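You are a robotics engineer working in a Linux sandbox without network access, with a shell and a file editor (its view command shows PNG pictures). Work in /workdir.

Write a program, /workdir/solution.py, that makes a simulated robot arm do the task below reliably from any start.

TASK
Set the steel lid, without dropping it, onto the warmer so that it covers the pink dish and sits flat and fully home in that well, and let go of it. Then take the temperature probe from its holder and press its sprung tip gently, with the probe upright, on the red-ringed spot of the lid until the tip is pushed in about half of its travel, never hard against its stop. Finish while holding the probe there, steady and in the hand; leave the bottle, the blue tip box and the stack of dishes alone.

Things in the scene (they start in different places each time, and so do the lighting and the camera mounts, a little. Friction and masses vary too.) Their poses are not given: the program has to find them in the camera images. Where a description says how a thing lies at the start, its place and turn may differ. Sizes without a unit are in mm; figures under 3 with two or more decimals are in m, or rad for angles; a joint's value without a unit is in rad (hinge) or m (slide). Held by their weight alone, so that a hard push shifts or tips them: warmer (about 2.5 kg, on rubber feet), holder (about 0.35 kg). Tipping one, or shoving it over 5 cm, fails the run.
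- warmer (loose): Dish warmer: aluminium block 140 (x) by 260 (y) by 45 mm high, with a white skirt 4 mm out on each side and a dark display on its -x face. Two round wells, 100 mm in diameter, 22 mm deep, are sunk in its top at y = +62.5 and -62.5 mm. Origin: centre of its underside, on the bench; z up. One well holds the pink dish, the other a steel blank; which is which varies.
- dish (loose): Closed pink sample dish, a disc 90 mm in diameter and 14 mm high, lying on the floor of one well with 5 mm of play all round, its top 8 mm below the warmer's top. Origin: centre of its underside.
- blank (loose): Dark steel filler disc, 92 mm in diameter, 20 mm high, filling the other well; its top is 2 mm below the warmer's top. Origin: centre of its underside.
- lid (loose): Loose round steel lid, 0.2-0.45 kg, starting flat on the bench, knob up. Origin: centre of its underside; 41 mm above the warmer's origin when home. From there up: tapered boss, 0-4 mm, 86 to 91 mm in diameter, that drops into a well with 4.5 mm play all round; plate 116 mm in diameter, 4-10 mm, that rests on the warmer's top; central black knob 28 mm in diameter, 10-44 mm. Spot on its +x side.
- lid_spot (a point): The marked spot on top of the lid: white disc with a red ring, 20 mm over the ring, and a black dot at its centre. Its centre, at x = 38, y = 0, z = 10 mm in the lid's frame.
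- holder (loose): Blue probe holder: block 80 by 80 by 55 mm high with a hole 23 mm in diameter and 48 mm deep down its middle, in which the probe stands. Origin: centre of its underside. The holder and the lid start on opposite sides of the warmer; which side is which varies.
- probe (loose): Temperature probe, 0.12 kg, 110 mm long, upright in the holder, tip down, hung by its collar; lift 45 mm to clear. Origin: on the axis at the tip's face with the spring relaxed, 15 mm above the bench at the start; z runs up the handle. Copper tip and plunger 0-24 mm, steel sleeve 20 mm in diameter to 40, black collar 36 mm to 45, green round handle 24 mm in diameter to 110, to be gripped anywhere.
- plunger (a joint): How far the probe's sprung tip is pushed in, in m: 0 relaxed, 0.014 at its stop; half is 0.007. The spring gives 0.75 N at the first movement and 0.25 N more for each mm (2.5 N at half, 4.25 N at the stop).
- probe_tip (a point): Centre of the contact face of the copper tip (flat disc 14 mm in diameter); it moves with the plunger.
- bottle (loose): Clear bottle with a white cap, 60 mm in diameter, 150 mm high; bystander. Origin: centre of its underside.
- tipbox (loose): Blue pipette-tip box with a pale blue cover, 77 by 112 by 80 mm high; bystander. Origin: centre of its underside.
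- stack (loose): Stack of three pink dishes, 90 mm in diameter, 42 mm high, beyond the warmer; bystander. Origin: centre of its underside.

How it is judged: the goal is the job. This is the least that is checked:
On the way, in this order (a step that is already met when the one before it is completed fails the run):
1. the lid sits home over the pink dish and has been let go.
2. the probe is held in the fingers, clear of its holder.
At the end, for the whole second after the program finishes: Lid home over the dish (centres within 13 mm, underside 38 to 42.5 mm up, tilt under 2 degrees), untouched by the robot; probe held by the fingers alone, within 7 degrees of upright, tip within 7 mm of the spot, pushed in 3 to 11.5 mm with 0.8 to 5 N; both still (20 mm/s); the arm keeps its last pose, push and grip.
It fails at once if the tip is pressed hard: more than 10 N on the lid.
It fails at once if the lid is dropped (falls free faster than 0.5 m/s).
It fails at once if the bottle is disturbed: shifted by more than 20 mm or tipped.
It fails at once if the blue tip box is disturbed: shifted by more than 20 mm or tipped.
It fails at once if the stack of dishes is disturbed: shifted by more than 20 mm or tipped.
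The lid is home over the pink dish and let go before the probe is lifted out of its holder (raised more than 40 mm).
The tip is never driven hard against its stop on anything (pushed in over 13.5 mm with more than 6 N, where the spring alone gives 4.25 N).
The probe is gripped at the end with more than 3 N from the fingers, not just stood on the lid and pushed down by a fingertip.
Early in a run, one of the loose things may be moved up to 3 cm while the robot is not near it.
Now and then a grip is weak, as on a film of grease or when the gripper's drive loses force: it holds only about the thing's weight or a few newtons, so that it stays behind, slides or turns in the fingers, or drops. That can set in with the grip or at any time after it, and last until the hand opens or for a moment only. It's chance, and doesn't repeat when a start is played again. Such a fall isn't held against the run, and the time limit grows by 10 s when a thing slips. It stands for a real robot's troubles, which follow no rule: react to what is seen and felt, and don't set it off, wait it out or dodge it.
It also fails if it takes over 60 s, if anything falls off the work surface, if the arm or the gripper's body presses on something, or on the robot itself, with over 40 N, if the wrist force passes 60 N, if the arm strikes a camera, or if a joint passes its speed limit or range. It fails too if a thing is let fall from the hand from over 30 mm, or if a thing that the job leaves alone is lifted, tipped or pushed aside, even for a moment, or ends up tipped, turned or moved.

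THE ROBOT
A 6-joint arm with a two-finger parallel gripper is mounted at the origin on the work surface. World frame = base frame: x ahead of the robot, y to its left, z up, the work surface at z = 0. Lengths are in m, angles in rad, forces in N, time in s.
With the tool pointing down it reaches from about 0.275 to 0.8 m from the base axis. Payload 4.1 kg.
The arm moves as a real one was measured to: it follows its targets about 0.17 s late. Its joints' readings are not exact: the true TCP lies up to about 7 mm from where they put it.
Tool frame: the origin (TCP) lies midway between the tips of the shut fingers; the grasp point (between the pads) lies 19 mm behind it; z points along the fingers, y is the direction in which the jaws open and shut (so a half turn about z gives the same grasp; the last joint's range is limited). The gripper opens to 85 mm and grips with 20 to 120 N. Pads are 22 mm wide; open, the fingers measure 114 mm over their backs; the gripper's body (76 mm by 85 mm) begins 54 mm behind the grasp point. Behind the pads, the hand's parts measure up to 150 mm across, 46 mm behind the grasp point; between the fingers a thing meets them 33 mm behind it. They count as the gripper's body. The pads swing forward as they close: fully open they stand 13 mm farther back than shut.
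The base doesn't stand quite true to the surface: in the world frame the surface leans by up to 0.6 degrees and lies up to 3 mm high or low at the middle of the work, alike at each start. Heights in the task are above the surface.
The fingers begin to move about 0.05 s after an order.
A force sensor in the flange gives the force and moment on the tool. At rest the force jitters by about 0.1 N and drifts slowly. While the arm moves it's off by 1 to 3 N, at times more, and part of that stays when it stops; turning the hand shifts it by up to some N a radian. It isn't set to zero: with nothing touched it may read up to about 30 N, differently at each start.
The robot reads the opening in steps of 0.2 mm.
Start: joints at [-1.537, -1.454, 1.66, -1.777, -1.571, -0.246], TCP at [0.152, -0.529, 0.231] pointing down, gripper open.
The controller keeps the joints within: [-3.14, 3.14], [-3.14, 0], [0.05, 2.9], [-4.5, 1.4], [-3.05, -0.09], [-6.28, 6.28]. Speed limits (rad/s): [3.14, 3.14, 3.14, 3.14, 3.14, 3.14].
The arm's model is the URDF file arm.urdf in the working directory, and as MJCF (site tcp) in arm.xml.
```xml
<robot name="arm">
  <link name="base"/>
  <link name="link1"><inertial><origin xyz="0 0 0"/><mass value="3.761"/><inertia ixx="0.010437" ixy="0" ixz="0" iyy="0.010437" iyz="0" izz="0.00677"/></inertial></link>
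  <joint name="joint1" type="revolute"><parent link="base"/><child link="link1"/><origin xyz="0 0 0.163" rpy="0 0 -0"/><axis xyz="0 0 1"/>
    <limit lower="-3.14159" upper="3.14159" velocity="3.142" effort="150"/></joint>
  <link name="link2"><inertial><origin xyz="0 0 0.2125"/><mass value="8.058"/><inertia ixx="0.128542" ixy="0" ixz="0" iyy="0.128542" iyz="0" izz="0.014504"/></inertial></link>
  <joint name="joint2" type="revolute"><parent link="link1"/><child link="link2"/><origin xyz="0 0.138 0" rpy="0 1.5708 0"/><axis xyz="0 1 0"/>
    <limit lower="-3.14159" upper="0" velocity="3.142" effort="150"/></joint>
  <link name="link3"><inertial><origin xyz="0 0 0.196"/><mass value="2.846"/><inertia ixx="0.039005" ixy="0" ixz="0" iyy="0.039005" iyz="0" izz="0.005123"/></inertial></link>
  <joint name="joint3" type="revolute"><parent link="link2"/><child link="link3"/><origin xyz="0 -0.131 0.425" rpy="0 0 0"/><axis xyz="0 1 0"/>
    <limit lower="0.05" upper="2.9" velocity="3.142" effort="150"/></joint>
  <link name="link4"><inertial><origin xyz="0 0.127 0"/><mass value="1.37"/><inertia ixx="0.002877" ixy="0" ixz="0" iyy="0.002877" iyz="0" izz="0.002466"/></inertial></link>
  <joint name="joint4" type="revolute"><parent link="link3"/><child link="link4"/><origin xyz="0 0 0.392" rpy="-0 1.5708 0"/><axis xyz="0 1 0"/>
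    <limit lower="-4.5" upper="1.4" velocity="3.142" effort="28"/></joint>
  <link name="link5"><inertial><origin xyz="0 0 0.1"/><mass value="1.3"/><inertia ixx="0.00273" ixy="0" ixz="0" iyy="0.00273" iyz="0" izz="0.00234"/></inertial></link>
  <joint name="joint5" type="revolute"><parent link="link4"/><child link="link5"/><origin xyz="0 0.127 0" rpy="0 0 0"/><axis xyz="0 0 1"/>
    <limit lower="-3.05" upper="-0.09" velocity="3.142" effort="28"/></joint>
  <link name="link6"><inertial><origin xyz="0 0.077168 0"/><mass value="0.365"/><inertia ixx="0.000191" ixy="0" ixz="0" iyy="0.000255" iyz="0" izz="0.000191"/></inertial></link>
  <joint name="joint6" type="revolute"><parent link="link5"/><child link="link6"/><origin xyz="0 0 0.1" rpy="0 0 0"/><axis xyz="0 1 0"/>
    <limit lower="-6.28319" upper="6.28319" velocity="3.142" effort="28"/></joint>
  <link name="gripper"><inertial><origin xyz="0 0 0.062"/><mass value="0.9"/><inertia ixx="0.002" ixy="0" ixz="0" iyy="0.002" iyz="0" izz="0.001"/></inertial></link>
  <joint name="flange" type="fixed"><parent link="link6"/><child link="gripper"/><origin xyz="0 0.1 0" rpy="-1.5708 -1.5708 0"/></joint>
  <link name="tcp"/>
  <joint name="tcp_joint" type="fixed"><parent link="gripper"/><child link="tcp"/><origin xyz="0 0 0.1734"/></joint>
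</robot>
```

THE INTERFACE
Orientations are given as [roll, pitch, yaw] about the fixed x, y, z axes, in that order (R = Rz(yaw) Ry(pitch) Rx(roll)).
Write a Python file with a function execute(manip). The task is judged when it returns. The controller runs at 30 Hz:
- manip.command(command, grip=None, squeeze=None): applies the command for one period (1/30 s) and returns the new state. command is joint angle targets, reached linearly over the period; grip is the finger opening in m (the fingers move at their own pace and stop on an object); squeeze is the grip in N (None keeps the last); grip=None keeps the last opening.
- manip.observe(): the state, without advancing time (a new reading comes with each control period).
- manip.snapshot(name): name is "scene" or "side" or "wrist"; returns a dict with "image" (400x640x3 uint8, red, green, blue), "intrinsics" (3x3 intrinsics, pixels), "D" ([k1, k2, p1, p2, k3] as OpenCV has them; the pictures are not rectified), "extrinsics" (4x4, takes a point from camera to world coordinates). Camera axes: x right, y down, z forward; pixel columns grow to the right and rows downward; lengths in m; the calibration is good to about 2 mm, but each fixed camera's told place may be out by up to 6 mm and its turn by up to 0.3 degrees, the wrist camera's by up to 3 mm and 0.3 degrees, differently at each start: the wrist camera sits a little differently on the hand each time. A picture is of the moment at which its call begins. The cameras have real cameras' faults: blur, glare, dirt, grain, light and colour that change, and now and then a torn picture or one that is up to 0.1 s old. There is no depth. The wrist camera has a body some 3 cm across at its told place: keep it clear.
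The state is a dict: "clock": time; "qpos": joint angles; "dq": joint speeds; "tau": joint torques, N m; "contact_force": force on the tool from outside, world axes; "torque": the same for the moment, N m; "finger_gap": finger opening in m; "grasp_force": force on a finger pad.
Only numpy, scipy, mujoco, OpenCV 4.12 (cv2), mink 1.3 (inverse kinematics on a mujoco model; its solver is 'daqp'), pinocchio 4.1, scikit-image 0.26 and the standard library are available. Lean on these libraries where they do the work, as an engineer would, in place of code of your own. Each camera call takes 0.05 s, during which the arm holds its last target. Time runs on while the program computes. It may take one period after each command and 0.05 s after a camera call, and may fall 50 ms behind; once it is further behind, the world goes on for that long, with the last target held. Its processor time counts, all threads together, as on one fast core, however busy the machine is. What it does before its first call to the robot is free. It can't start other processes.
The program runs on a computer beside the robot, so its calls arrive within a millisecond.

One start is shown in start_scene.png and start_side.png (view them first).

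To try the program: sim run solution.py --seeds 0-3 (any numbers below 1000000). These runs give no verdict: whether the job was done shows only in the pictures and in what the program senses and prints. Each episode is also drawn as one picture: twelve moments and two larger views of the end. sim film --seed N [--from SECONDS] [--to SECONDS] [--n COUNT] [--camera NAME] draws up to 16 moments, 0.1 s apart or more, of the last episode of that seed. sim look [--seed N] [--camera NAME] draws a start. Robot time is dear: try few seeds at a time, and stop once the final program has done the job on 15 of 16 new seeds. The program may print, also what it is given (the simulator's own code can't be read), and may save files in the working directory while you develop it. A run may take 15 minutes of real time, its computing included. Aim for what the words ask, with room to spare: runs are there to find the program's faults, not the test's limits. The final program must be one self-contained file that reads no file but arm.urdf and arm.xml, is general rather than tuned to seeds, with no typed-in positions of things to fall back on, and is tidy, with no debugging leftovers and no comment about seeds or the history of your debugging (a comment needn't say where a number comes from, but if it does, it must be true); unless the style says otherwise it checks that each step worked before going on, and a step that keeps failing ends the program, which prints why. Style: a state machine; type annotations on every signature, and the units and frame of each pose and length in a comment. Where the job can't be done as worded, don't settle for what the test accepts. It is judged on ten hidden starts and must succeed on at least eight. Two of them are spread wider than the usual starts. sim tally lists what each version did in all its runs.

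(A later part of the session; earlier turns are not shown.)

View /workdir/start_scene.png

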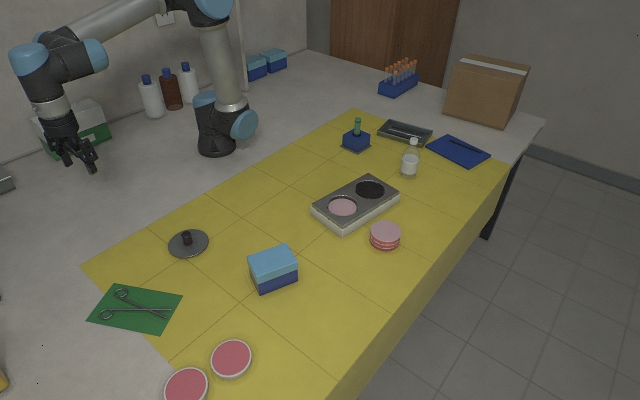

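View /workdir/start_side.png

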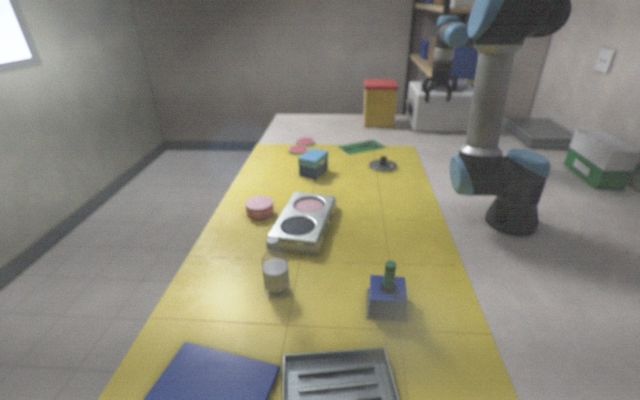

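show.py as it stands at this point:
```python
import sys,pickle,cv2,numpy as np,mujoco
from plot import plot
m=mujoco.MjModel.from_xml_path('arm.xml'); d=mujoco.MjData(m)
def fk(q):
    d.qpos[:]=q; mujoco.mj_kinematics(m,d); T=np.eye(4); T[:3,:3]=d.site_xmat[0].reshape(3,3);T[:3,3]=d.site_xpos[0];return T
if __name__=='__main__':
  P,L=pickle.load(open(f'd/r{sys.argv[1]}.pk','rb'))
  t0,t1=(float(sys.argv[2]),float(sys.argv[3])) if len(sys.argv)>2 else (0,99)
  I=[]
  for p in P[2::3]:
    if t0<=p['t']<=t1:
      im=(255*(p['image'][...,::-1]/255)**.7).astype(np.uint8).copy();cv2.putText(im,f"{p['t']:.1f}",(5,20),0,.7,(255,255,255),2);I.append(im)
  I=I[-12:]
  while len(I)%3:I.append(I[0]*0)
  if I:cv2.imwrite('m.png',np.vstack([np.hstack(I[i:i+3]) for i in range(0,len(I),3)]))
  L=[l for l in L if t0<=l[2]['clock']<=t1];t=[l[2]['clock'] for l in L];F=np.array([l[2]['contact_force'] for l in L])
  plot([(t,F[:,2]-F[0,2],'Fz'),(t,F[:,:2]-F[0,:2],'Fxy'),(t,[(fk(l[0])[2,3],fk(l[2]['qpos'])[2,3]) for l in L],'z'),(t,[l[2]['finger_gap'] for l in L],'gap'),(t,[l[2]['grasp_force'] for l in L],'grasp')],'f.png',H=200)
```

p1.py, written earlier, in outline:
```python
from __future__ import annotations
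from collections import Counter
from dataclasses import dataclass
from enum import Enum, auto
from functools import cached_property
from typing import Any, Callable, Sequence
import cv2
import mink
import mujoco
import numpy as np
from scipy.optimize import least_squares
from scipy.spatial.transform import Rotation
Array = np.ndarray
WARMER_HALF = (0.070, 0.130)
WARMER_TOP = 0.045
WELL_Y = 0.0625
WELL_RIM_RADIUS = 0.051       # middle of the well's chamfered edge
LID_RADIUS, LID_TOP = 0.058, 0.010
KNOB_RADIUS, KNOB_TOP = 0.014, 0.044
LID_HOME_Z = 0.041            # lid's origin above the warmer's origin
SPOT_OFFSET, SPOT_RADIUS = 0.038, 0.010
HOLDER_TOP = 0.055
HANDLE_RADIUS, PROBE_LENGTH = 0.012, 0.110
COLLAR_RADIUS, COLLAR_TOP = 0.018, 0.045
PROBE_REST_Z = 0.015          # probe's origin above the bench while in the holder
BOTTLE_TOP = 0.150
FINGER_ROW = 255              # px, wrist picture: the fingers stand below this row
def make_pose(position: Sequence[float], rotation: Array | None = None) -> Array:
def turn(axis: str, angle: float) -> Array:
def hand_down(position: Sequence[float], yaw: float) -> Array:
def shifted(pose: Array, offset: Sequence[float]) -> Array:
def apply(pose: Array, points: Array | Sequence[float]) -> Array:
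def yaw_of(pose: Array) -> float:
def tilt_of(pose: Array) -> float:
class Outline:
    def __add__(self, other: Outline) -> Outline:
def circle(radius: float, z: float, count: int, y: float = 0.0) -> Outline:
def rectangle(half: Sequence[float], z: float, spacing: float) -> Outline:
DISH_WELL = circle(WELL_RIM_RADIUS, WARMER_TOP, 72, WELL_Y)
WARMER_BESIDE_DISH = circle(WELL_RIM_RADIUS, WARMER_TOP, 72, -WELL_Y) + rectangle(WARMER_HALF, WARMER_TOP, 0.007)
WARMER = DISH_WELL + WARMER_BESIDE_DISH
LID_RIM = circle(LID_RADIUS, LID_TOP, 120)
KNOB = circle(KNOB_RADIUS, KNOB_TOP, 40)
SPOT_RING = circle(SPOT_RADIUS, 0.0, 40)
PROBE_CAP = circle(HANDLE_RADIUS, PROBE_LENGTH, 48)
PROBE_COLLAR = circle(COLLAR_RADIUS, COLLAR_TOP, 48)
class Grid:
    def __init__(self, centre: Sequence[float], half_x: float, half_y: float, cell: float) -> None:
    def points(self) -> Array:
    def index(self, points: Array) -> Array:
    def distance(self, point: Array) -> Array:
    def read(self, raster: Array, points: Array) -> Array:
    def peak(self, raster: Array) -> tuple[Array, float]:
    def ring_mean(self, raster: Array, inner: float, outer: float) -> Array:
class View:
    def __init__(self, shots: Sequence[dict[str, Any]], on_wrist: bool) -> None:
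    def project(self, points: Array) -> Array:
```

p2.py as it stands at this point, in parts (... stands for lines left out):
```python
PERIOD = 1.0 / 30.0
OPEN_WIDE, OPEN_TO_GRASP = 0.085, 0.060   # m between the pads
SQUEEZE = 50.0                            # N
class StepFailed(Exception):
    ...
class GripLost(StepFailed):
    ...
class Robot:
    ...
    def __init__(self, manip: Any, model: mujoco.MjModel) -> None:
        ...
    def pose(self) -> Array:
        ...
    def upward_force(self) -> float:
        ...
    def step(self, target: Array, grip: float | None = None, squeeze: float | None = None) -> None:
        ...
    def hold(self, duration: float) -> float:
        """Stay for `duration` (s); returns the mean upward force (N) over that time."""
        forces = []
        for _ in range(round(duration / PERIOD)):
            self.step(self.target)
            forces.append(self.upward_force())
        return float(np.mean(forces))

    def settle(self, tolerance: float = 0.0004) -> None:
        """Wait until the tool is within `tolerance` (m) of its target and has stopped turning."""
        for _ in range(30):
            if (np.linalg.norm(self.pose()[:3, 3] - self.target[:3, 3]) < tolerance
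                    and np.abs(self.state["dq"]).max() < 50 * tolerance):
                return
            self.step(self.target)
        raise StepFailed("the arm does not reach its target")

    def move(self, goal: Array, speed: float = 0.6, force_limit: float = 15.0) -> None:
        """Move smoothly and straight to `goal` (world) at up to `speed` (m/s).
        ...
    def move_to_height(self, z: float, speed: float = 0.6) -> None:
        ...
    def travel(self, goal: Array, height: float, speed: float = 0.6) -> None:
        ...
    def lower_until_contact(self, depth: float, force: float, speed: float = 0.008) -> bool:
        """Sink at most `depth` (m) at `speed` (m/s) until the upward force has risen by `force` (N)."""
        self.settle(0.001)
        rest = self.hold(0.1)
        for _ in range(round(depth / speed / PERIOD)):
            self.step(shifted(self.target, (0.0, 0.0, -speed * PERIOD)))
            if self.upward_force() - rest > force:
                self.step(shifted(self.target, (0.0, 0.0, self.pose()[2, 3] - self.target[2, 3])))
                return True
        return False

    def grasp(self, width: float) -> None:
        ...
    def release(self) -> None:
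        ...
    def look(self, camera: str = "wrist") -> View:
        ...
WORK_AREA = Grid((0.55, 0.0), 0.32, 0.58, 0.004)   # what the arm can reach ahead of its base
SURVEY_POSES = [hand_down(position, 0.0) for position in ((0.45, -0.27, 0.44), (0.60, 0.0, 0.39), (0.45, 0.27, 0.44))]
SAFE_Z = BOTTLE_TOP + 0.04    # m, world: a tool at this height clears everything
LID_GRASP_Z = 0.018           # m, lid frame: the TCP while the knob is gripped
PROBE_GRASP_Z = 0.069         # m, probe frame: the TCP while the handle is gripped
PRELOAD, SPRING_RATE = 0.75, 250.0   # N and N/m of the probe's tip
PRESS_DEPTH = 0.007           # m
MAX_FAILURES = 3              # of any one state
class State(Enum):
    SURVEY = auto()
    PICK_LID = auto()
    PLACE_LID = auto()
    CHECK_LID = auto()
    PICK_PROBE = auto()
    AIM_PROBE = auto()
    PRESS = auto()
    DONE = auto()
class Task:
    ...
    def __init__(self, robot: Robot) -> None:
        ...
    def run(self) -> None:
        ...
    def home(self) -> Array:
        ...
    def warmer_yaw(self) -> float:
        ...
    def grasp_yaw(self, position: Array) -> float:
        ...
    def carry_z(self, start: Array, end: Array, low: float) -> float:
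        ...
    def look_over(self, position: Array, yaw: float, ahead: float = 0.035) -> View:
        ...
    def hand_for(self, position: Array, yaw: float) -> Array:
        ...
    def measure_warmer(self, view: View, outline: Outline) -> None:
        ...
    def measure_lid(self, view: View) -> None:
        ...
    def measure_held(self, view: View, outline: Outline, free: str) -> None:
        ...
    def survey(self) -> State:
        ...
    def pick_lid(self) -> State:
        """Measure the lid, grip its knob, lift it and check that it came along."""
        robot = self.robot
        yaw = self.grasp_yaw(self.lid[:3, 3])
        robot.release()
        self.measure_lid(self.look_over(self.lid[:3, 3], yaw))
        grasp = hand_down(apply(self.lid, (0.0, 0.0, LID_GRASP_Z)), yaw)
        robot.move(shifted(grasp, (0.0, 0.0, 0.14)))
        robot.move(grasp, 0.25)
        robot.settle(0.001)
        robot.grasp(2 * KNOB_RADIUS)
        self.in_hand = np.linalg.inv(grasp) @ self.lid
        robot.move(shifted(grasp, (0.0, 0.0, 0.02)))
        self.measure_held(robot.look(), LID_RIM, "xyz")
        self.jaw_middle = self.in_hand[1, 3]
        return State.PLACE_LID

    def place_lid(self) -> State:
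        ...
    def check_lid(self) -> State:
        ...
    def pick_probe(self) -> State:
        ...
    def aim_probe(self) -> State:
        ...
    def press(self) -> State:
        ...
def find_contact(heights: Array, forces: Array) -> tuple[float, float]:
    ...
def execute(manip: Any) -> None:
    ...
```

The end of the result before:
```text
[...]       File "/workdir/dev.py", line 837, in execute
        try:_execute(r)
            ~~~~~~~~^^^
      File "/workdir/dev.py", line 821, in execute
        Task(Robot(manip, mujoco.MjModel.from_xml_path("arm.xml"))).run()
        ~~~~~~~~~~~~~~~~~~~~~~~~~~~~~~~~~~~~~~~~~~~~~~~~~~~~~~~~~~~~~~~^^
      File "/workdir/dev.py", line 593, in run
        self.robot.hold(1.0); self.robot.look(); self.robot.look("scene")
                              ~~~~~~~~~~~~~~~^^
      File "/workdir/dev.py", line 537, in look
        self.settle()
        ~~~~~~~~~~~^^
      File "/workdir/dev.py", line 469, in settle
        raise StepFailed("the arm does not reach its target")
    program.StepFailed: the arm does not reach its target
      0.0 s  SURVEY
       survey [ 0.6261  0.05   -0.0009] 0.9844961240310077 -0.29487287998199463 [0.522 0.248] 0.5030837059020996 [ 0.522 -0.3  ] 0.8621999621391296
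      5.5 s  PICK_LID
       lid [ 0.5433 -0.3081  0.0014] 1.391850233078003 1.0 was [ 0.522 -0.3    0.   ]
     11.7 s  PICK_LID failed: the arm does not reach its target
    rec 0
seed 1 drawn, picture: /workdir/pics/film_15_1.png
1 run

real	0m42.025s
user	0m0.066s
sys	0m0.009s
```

```bash
cd /workdir; python3 show.py 0 7 14; python3 -c "
from show import *
P,L=pickle.load(open('d/r0.pk','rb'))
for l in L[-40::8]:print(fk(l[2]['qpos'])[:3,3]-fk(l[0])[:3,3],l[2]['dq'].round(3))"
```

View /workdir/f.png

```text
[-0.00020439  0.00019348 -0.00041734] [-0.     0.001  0.001  0.001  0.002  0.   ]
[-0.00021182  0.00018692 -0.00038785] [-0.001 -0.001 -0.001  0.    -0.002  0.   ]
[-0.00020915  0.00017367 -0.00039069] [ 0. -0. -0.  0.  0.  0.]
[-0.00020232  0.00018721 -0.0003989 ] [ 0.    -0.001 -0.002  0.001 -0.001  0.   ]
[-0.00019578  0.00018133 -0.00039007] [ 0.001  0.     0.001 -0.     0.003  0.   ]
```

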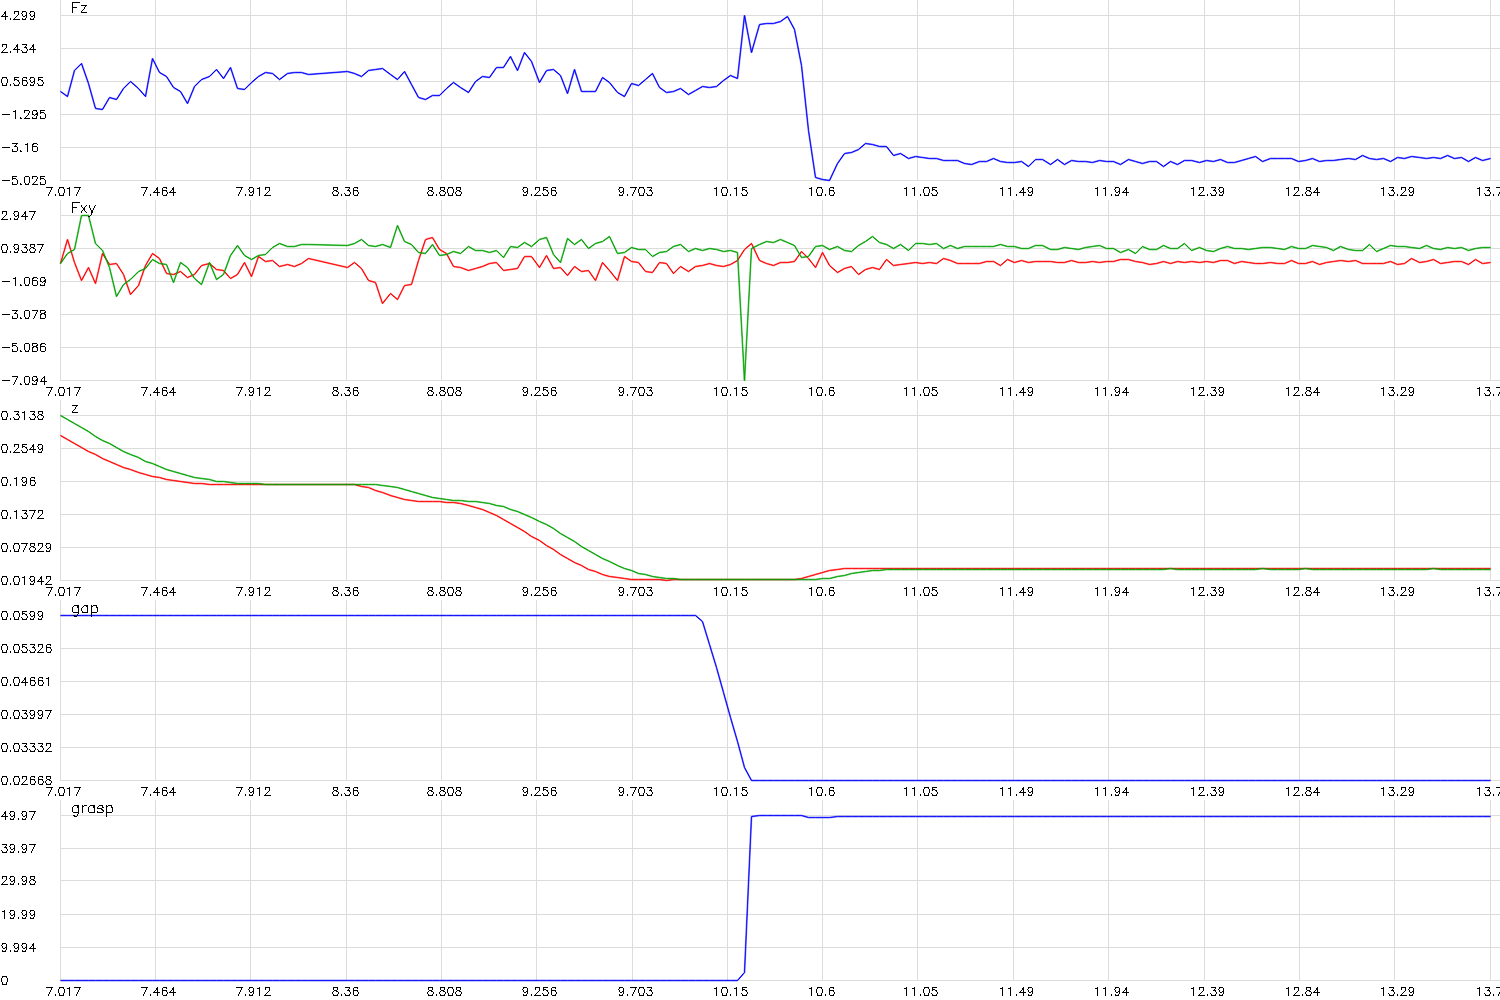

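```bash
cd /workdir; python3 - <<'E'
s=open('p2.py').read()
s=s.replace('''    def settle(self, tolerance: float = 0.0004) -> None:
        """Wait until the tool is within `tolerance` (m) of its target and has stopped turning."""
        for _ in range(30):
            if (np.linalg.norm(self.pose()[:3, 3] - self.target[:3, 3]) < tolerance
                    and np.abs(self.state["dq"]).max() < 50 * tolerance):
''','''    def settle(self) -> None:
        """Wait until the tool has come to rest at its target."""
        for _ in range(40):
            if (np.linalg.norm(self.pose()[:3, 3] - self.target[:3, 3]) < 0.002
                    and np.abs(self.state["dq"]).max() < 0.012):
''').replace("settle(0.001)","settle()")
open('p2.py','w').write(s)
E
cat p1.py p2.py wrap.py > dev.py; time sim run dev.py --seeds 1-2; python3 show.py 1 10 60
```

View /workdir/f.png

View /workdir/m.png

```text
seed 1: ran (32.07 s, 0.31 s of it while the program computed)
  peaks (forces smoothed over 0.04 s; joint_speed as a share of its limit): {'wrist_N': 8.01, 'joint_speed': 0.41}
  printed:
      0.0 s  SURVEY
       survey [ 0.6261  0.05   -0.0011] 0.9825581395348837 -0.28376084566116333 [0.522 0.248] 0.5162692070007324 [ 0.522 -0.3  ] 0.8583570718765259
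      5.4 s  PICK_LID
       lid [ 0.5433 -0.3081  0.0014] 1.3992576599121094 1.0 was [ 0.522 -0.3    0.   ]
       held [-0.0013 -0.0019  0.0165] 0.8421052631578947 was [ 0.    -0.     0.018] tilt 0.0008646943634208972
     11.2 s  PLACE_LID
       carry 0.07494554408855372
       held [-0.0007 -0.0021  0.0158] 0.9649122807017544 was [-0.0013 -0.0019  0.0165] tilt 0.001034201088342874
       warmer [0.6263 0.0464 0.0064] -2.8785262771795113 0.7611940298507462 was [ 0.6261  0.05   -0.0011] -2.9174190300118
       contact [ 0.0001  0.     -0.0032]
     16.5 s  CHECK_LID
       lid [ 0.643  -0.0137  0.0418] 1.0034477710723877 0.99375 was [ 0.6426 -0.0139  0.0443]
       warmer [0.6237 0.047  0.0046] -2.9167144704188233 0.8924731182795699 was [0.6263 0.0464 0.0064] -2.8785262771795113
       miss [ 0.0054  0.0002 -0.0037] [ 0.6401 -0.0525  0.0518]
     17.8 s  PICK_PROBE
       probe [0.5189 0.2458 0.0114] 1.673764705657959 1.0 [0.5191 0.2461 0.015 ]
     22.7 s  AIM_PROBE
       spot [ 0.6395 -0.0521  0.0518] [ 0.6401 -0.0525  0.0518] 0.11181736879992496
     25.3 s  PRESS
       press -0.0028450949609761522 0.2317709632254843 2.8087367849899962 -0.00639552198526358
     30.6 s  DONE
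    rec 2
seed 2: ran (33.19 s, 0.82 s of it while the program computed)
  peaks (forces smoothed over 0.04 s; joint_speed as a share of its limit): {'wrist_N': 13.4, 'joint_speed': 0.5}
  printed:
      0.0 s  SURVEY
       survey [ 0.62    0.0583 -0.0014] 0.9697542533081286 0.1951126754283905 [ 0.526 -0.26 ] 0.7556672692298889 [0.582 0.36 ] 1.1707700490951538
      5.6 s  PICK_LID
       lid [ 0.5812  0.3571 -0.0006] 1.1992138624191284 0.9875 was [0.582 0.36  0.   ]
       held [-0.001   0.0006  0.015 ] 1.0 was [-0.     0.     0.018] tilt 0.0006249769971440606
     10.9 s  PLACE_LID
       carry 0.175
       held [-0.0013  0.0008  0.0173] 0.9824561403508771 was [-0.001   0.0006  0.015 ] tilt 0.0008196191021834464
       warmer [ 0.6196  0.061  -0.0002] 2.9695302198112907 0.6438356164383562 was [ 0.62    0.0583 -0.0014] 2.9338122798965034
       contact [-0.0001 -0.0002  0.0012]
     17.1 s  CHECK_LID
       lid [ 0.6092 -0.0008  0.041 ] 0.9478871822357178 0.99375 was [ 0.6088 -0.0007  0.042 ]
       warmer [0.6188 0.0588 0.0035] 2.9306152601653888 0.9032258064516129 was [ 0.6196  0.061  -0.0002] 2.9695302198112907
       miss [ 0.0035  0.0015 -0.0036] [0.6124 0.0377 0.051 ]
     18.5 s  PICK_PROBE
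       probe [ 0.5258 -0.2599  0.0119] 1.8931946754455566 0.9753086419753086 [ 0.5261 -0.2602  0.015 ]
     23.4 s  AIM_PROBE
       spot [0.6118 0.0376 0.051 ] [0.6124 0.0377 0.051 ] 0.110963262469081
     25.9 s  PRESS
       press -0.0032608569263852805 -0.07228125389691087 2.4654958371892235 -0.007600000000000218
     31.5 s  DONE
    rec 1
seed 1 drawn, picture: /workdir/pics/film_17_1.png
seed 2 drawn, picture: /workdir/pics/film_17_2.png
2 run

real	1m31.454s
user	0m0.047s
sys	0m0.016s
```

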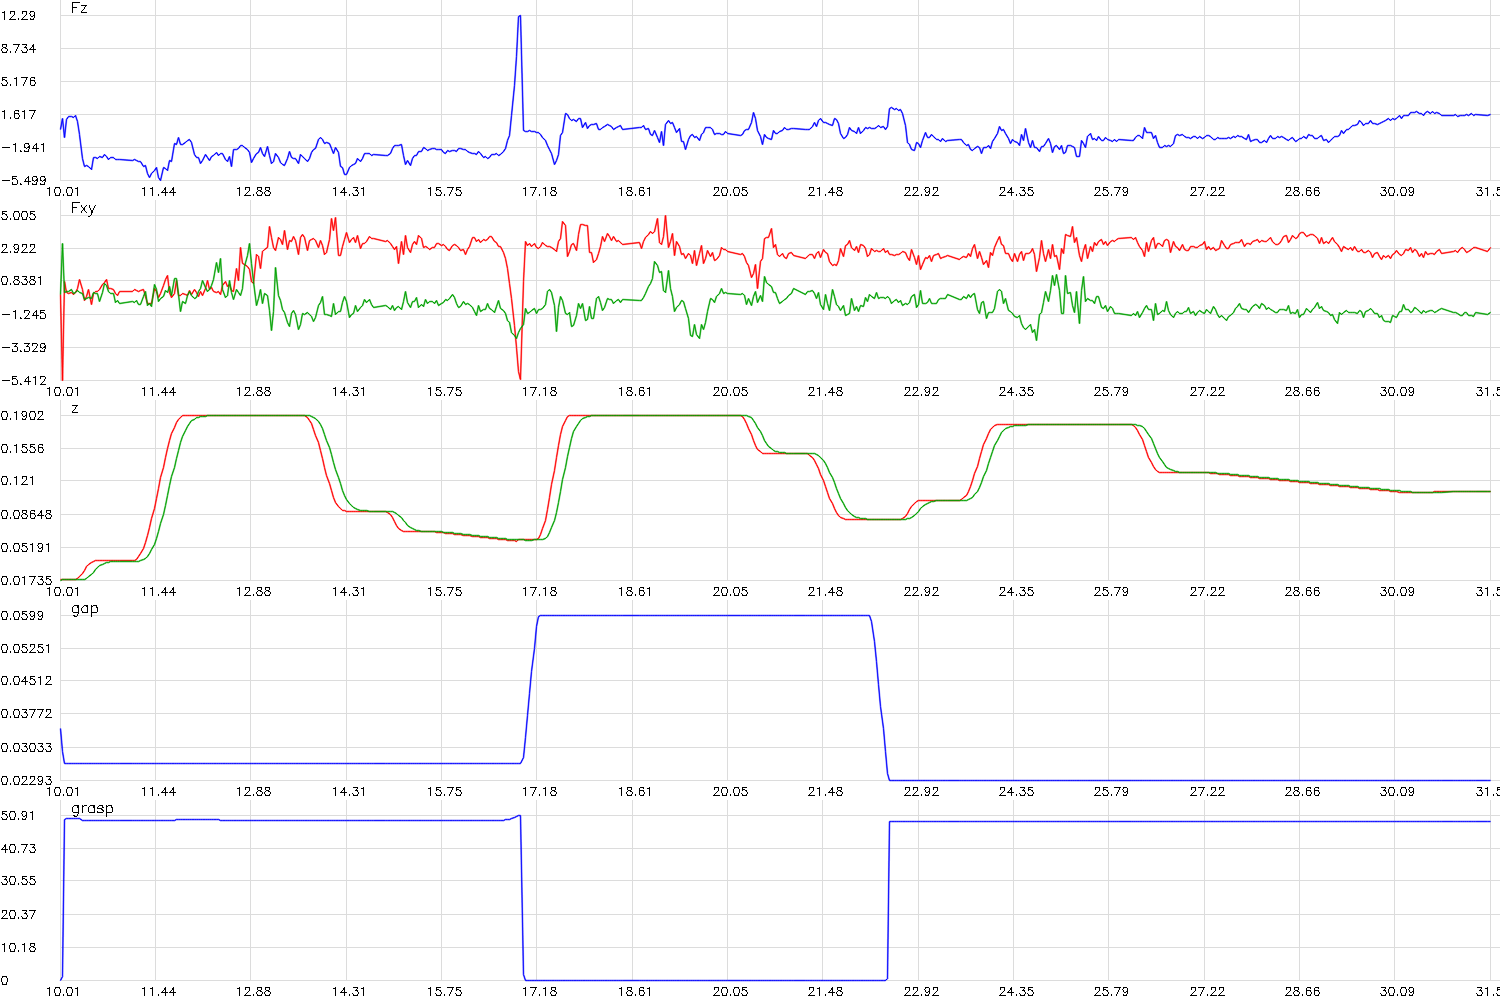

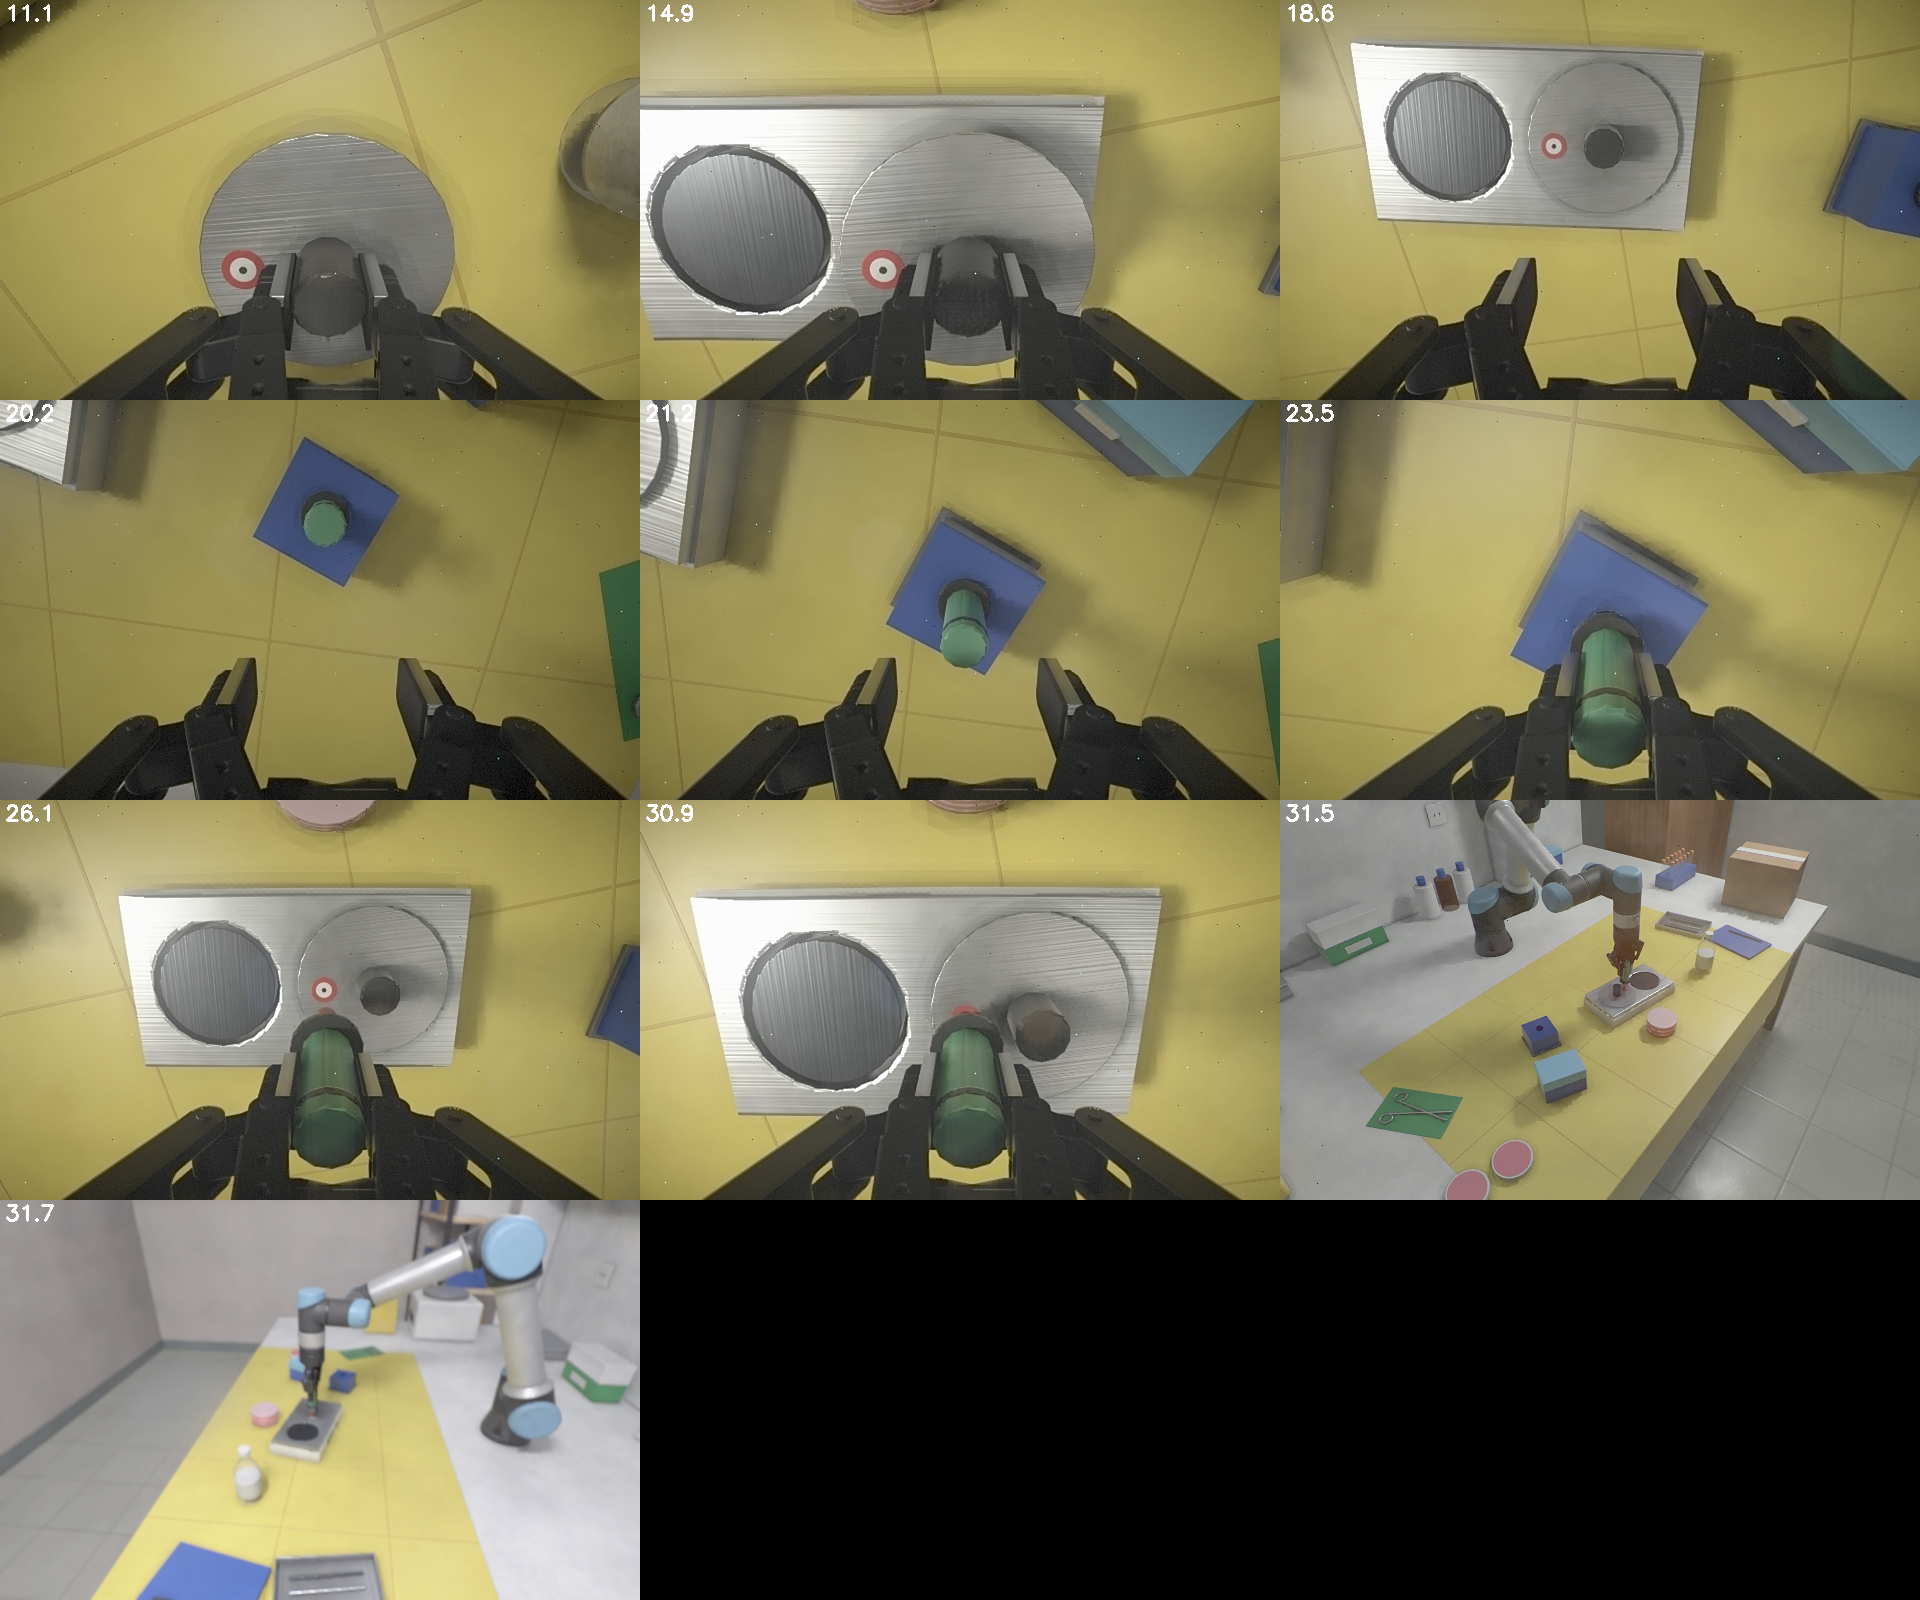

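```bash
cd /workdir; cat > t3.py <<'E'
from p1 import *
import pickle
np.set_printoptions(precision=4,suppress=True)
O=[]
for r,W,tt in ((1,make_pose([0.6188,0.0588,0.0035],turn('z',2.9306)),(14.9,18.6,26.1)),(2,make_pose([0.6237,0.047,0.0046],turn('z',-2.9167)),(14.3,17.8,25.3))):
  P,L=pickle.load(open(f'd/r{r}.pk','rb'));row=[]
  for t in tt[:2]:
    i=min(range(2,len(P),3),key=lambda i:abs(P[i]['t']-t));v=View(P[i-2:i+1],True)
    im=cv2.resize((v.tone*255).astype(np.uint8)[...,::-1],None,fx=1.5,fy=1.5,interpolation=cv2.INTER_CUBIC)
    for o,c in((WARMER,(0,0,255)),(rectangle((.074,.134),.035,.014),(255,0,0))):
      for u in v.project(apply(W,o.points)):cv2.circle(im,np.rint((u+.5)*1.5-.5).astype(int).tolist(),1,c,-1)
    row.append(im)
  O.append(np.hstack(row))
cv2.imwrite('m.png',np.vstack(O))
E
python3 t3.py
```

View /workdir/m.png

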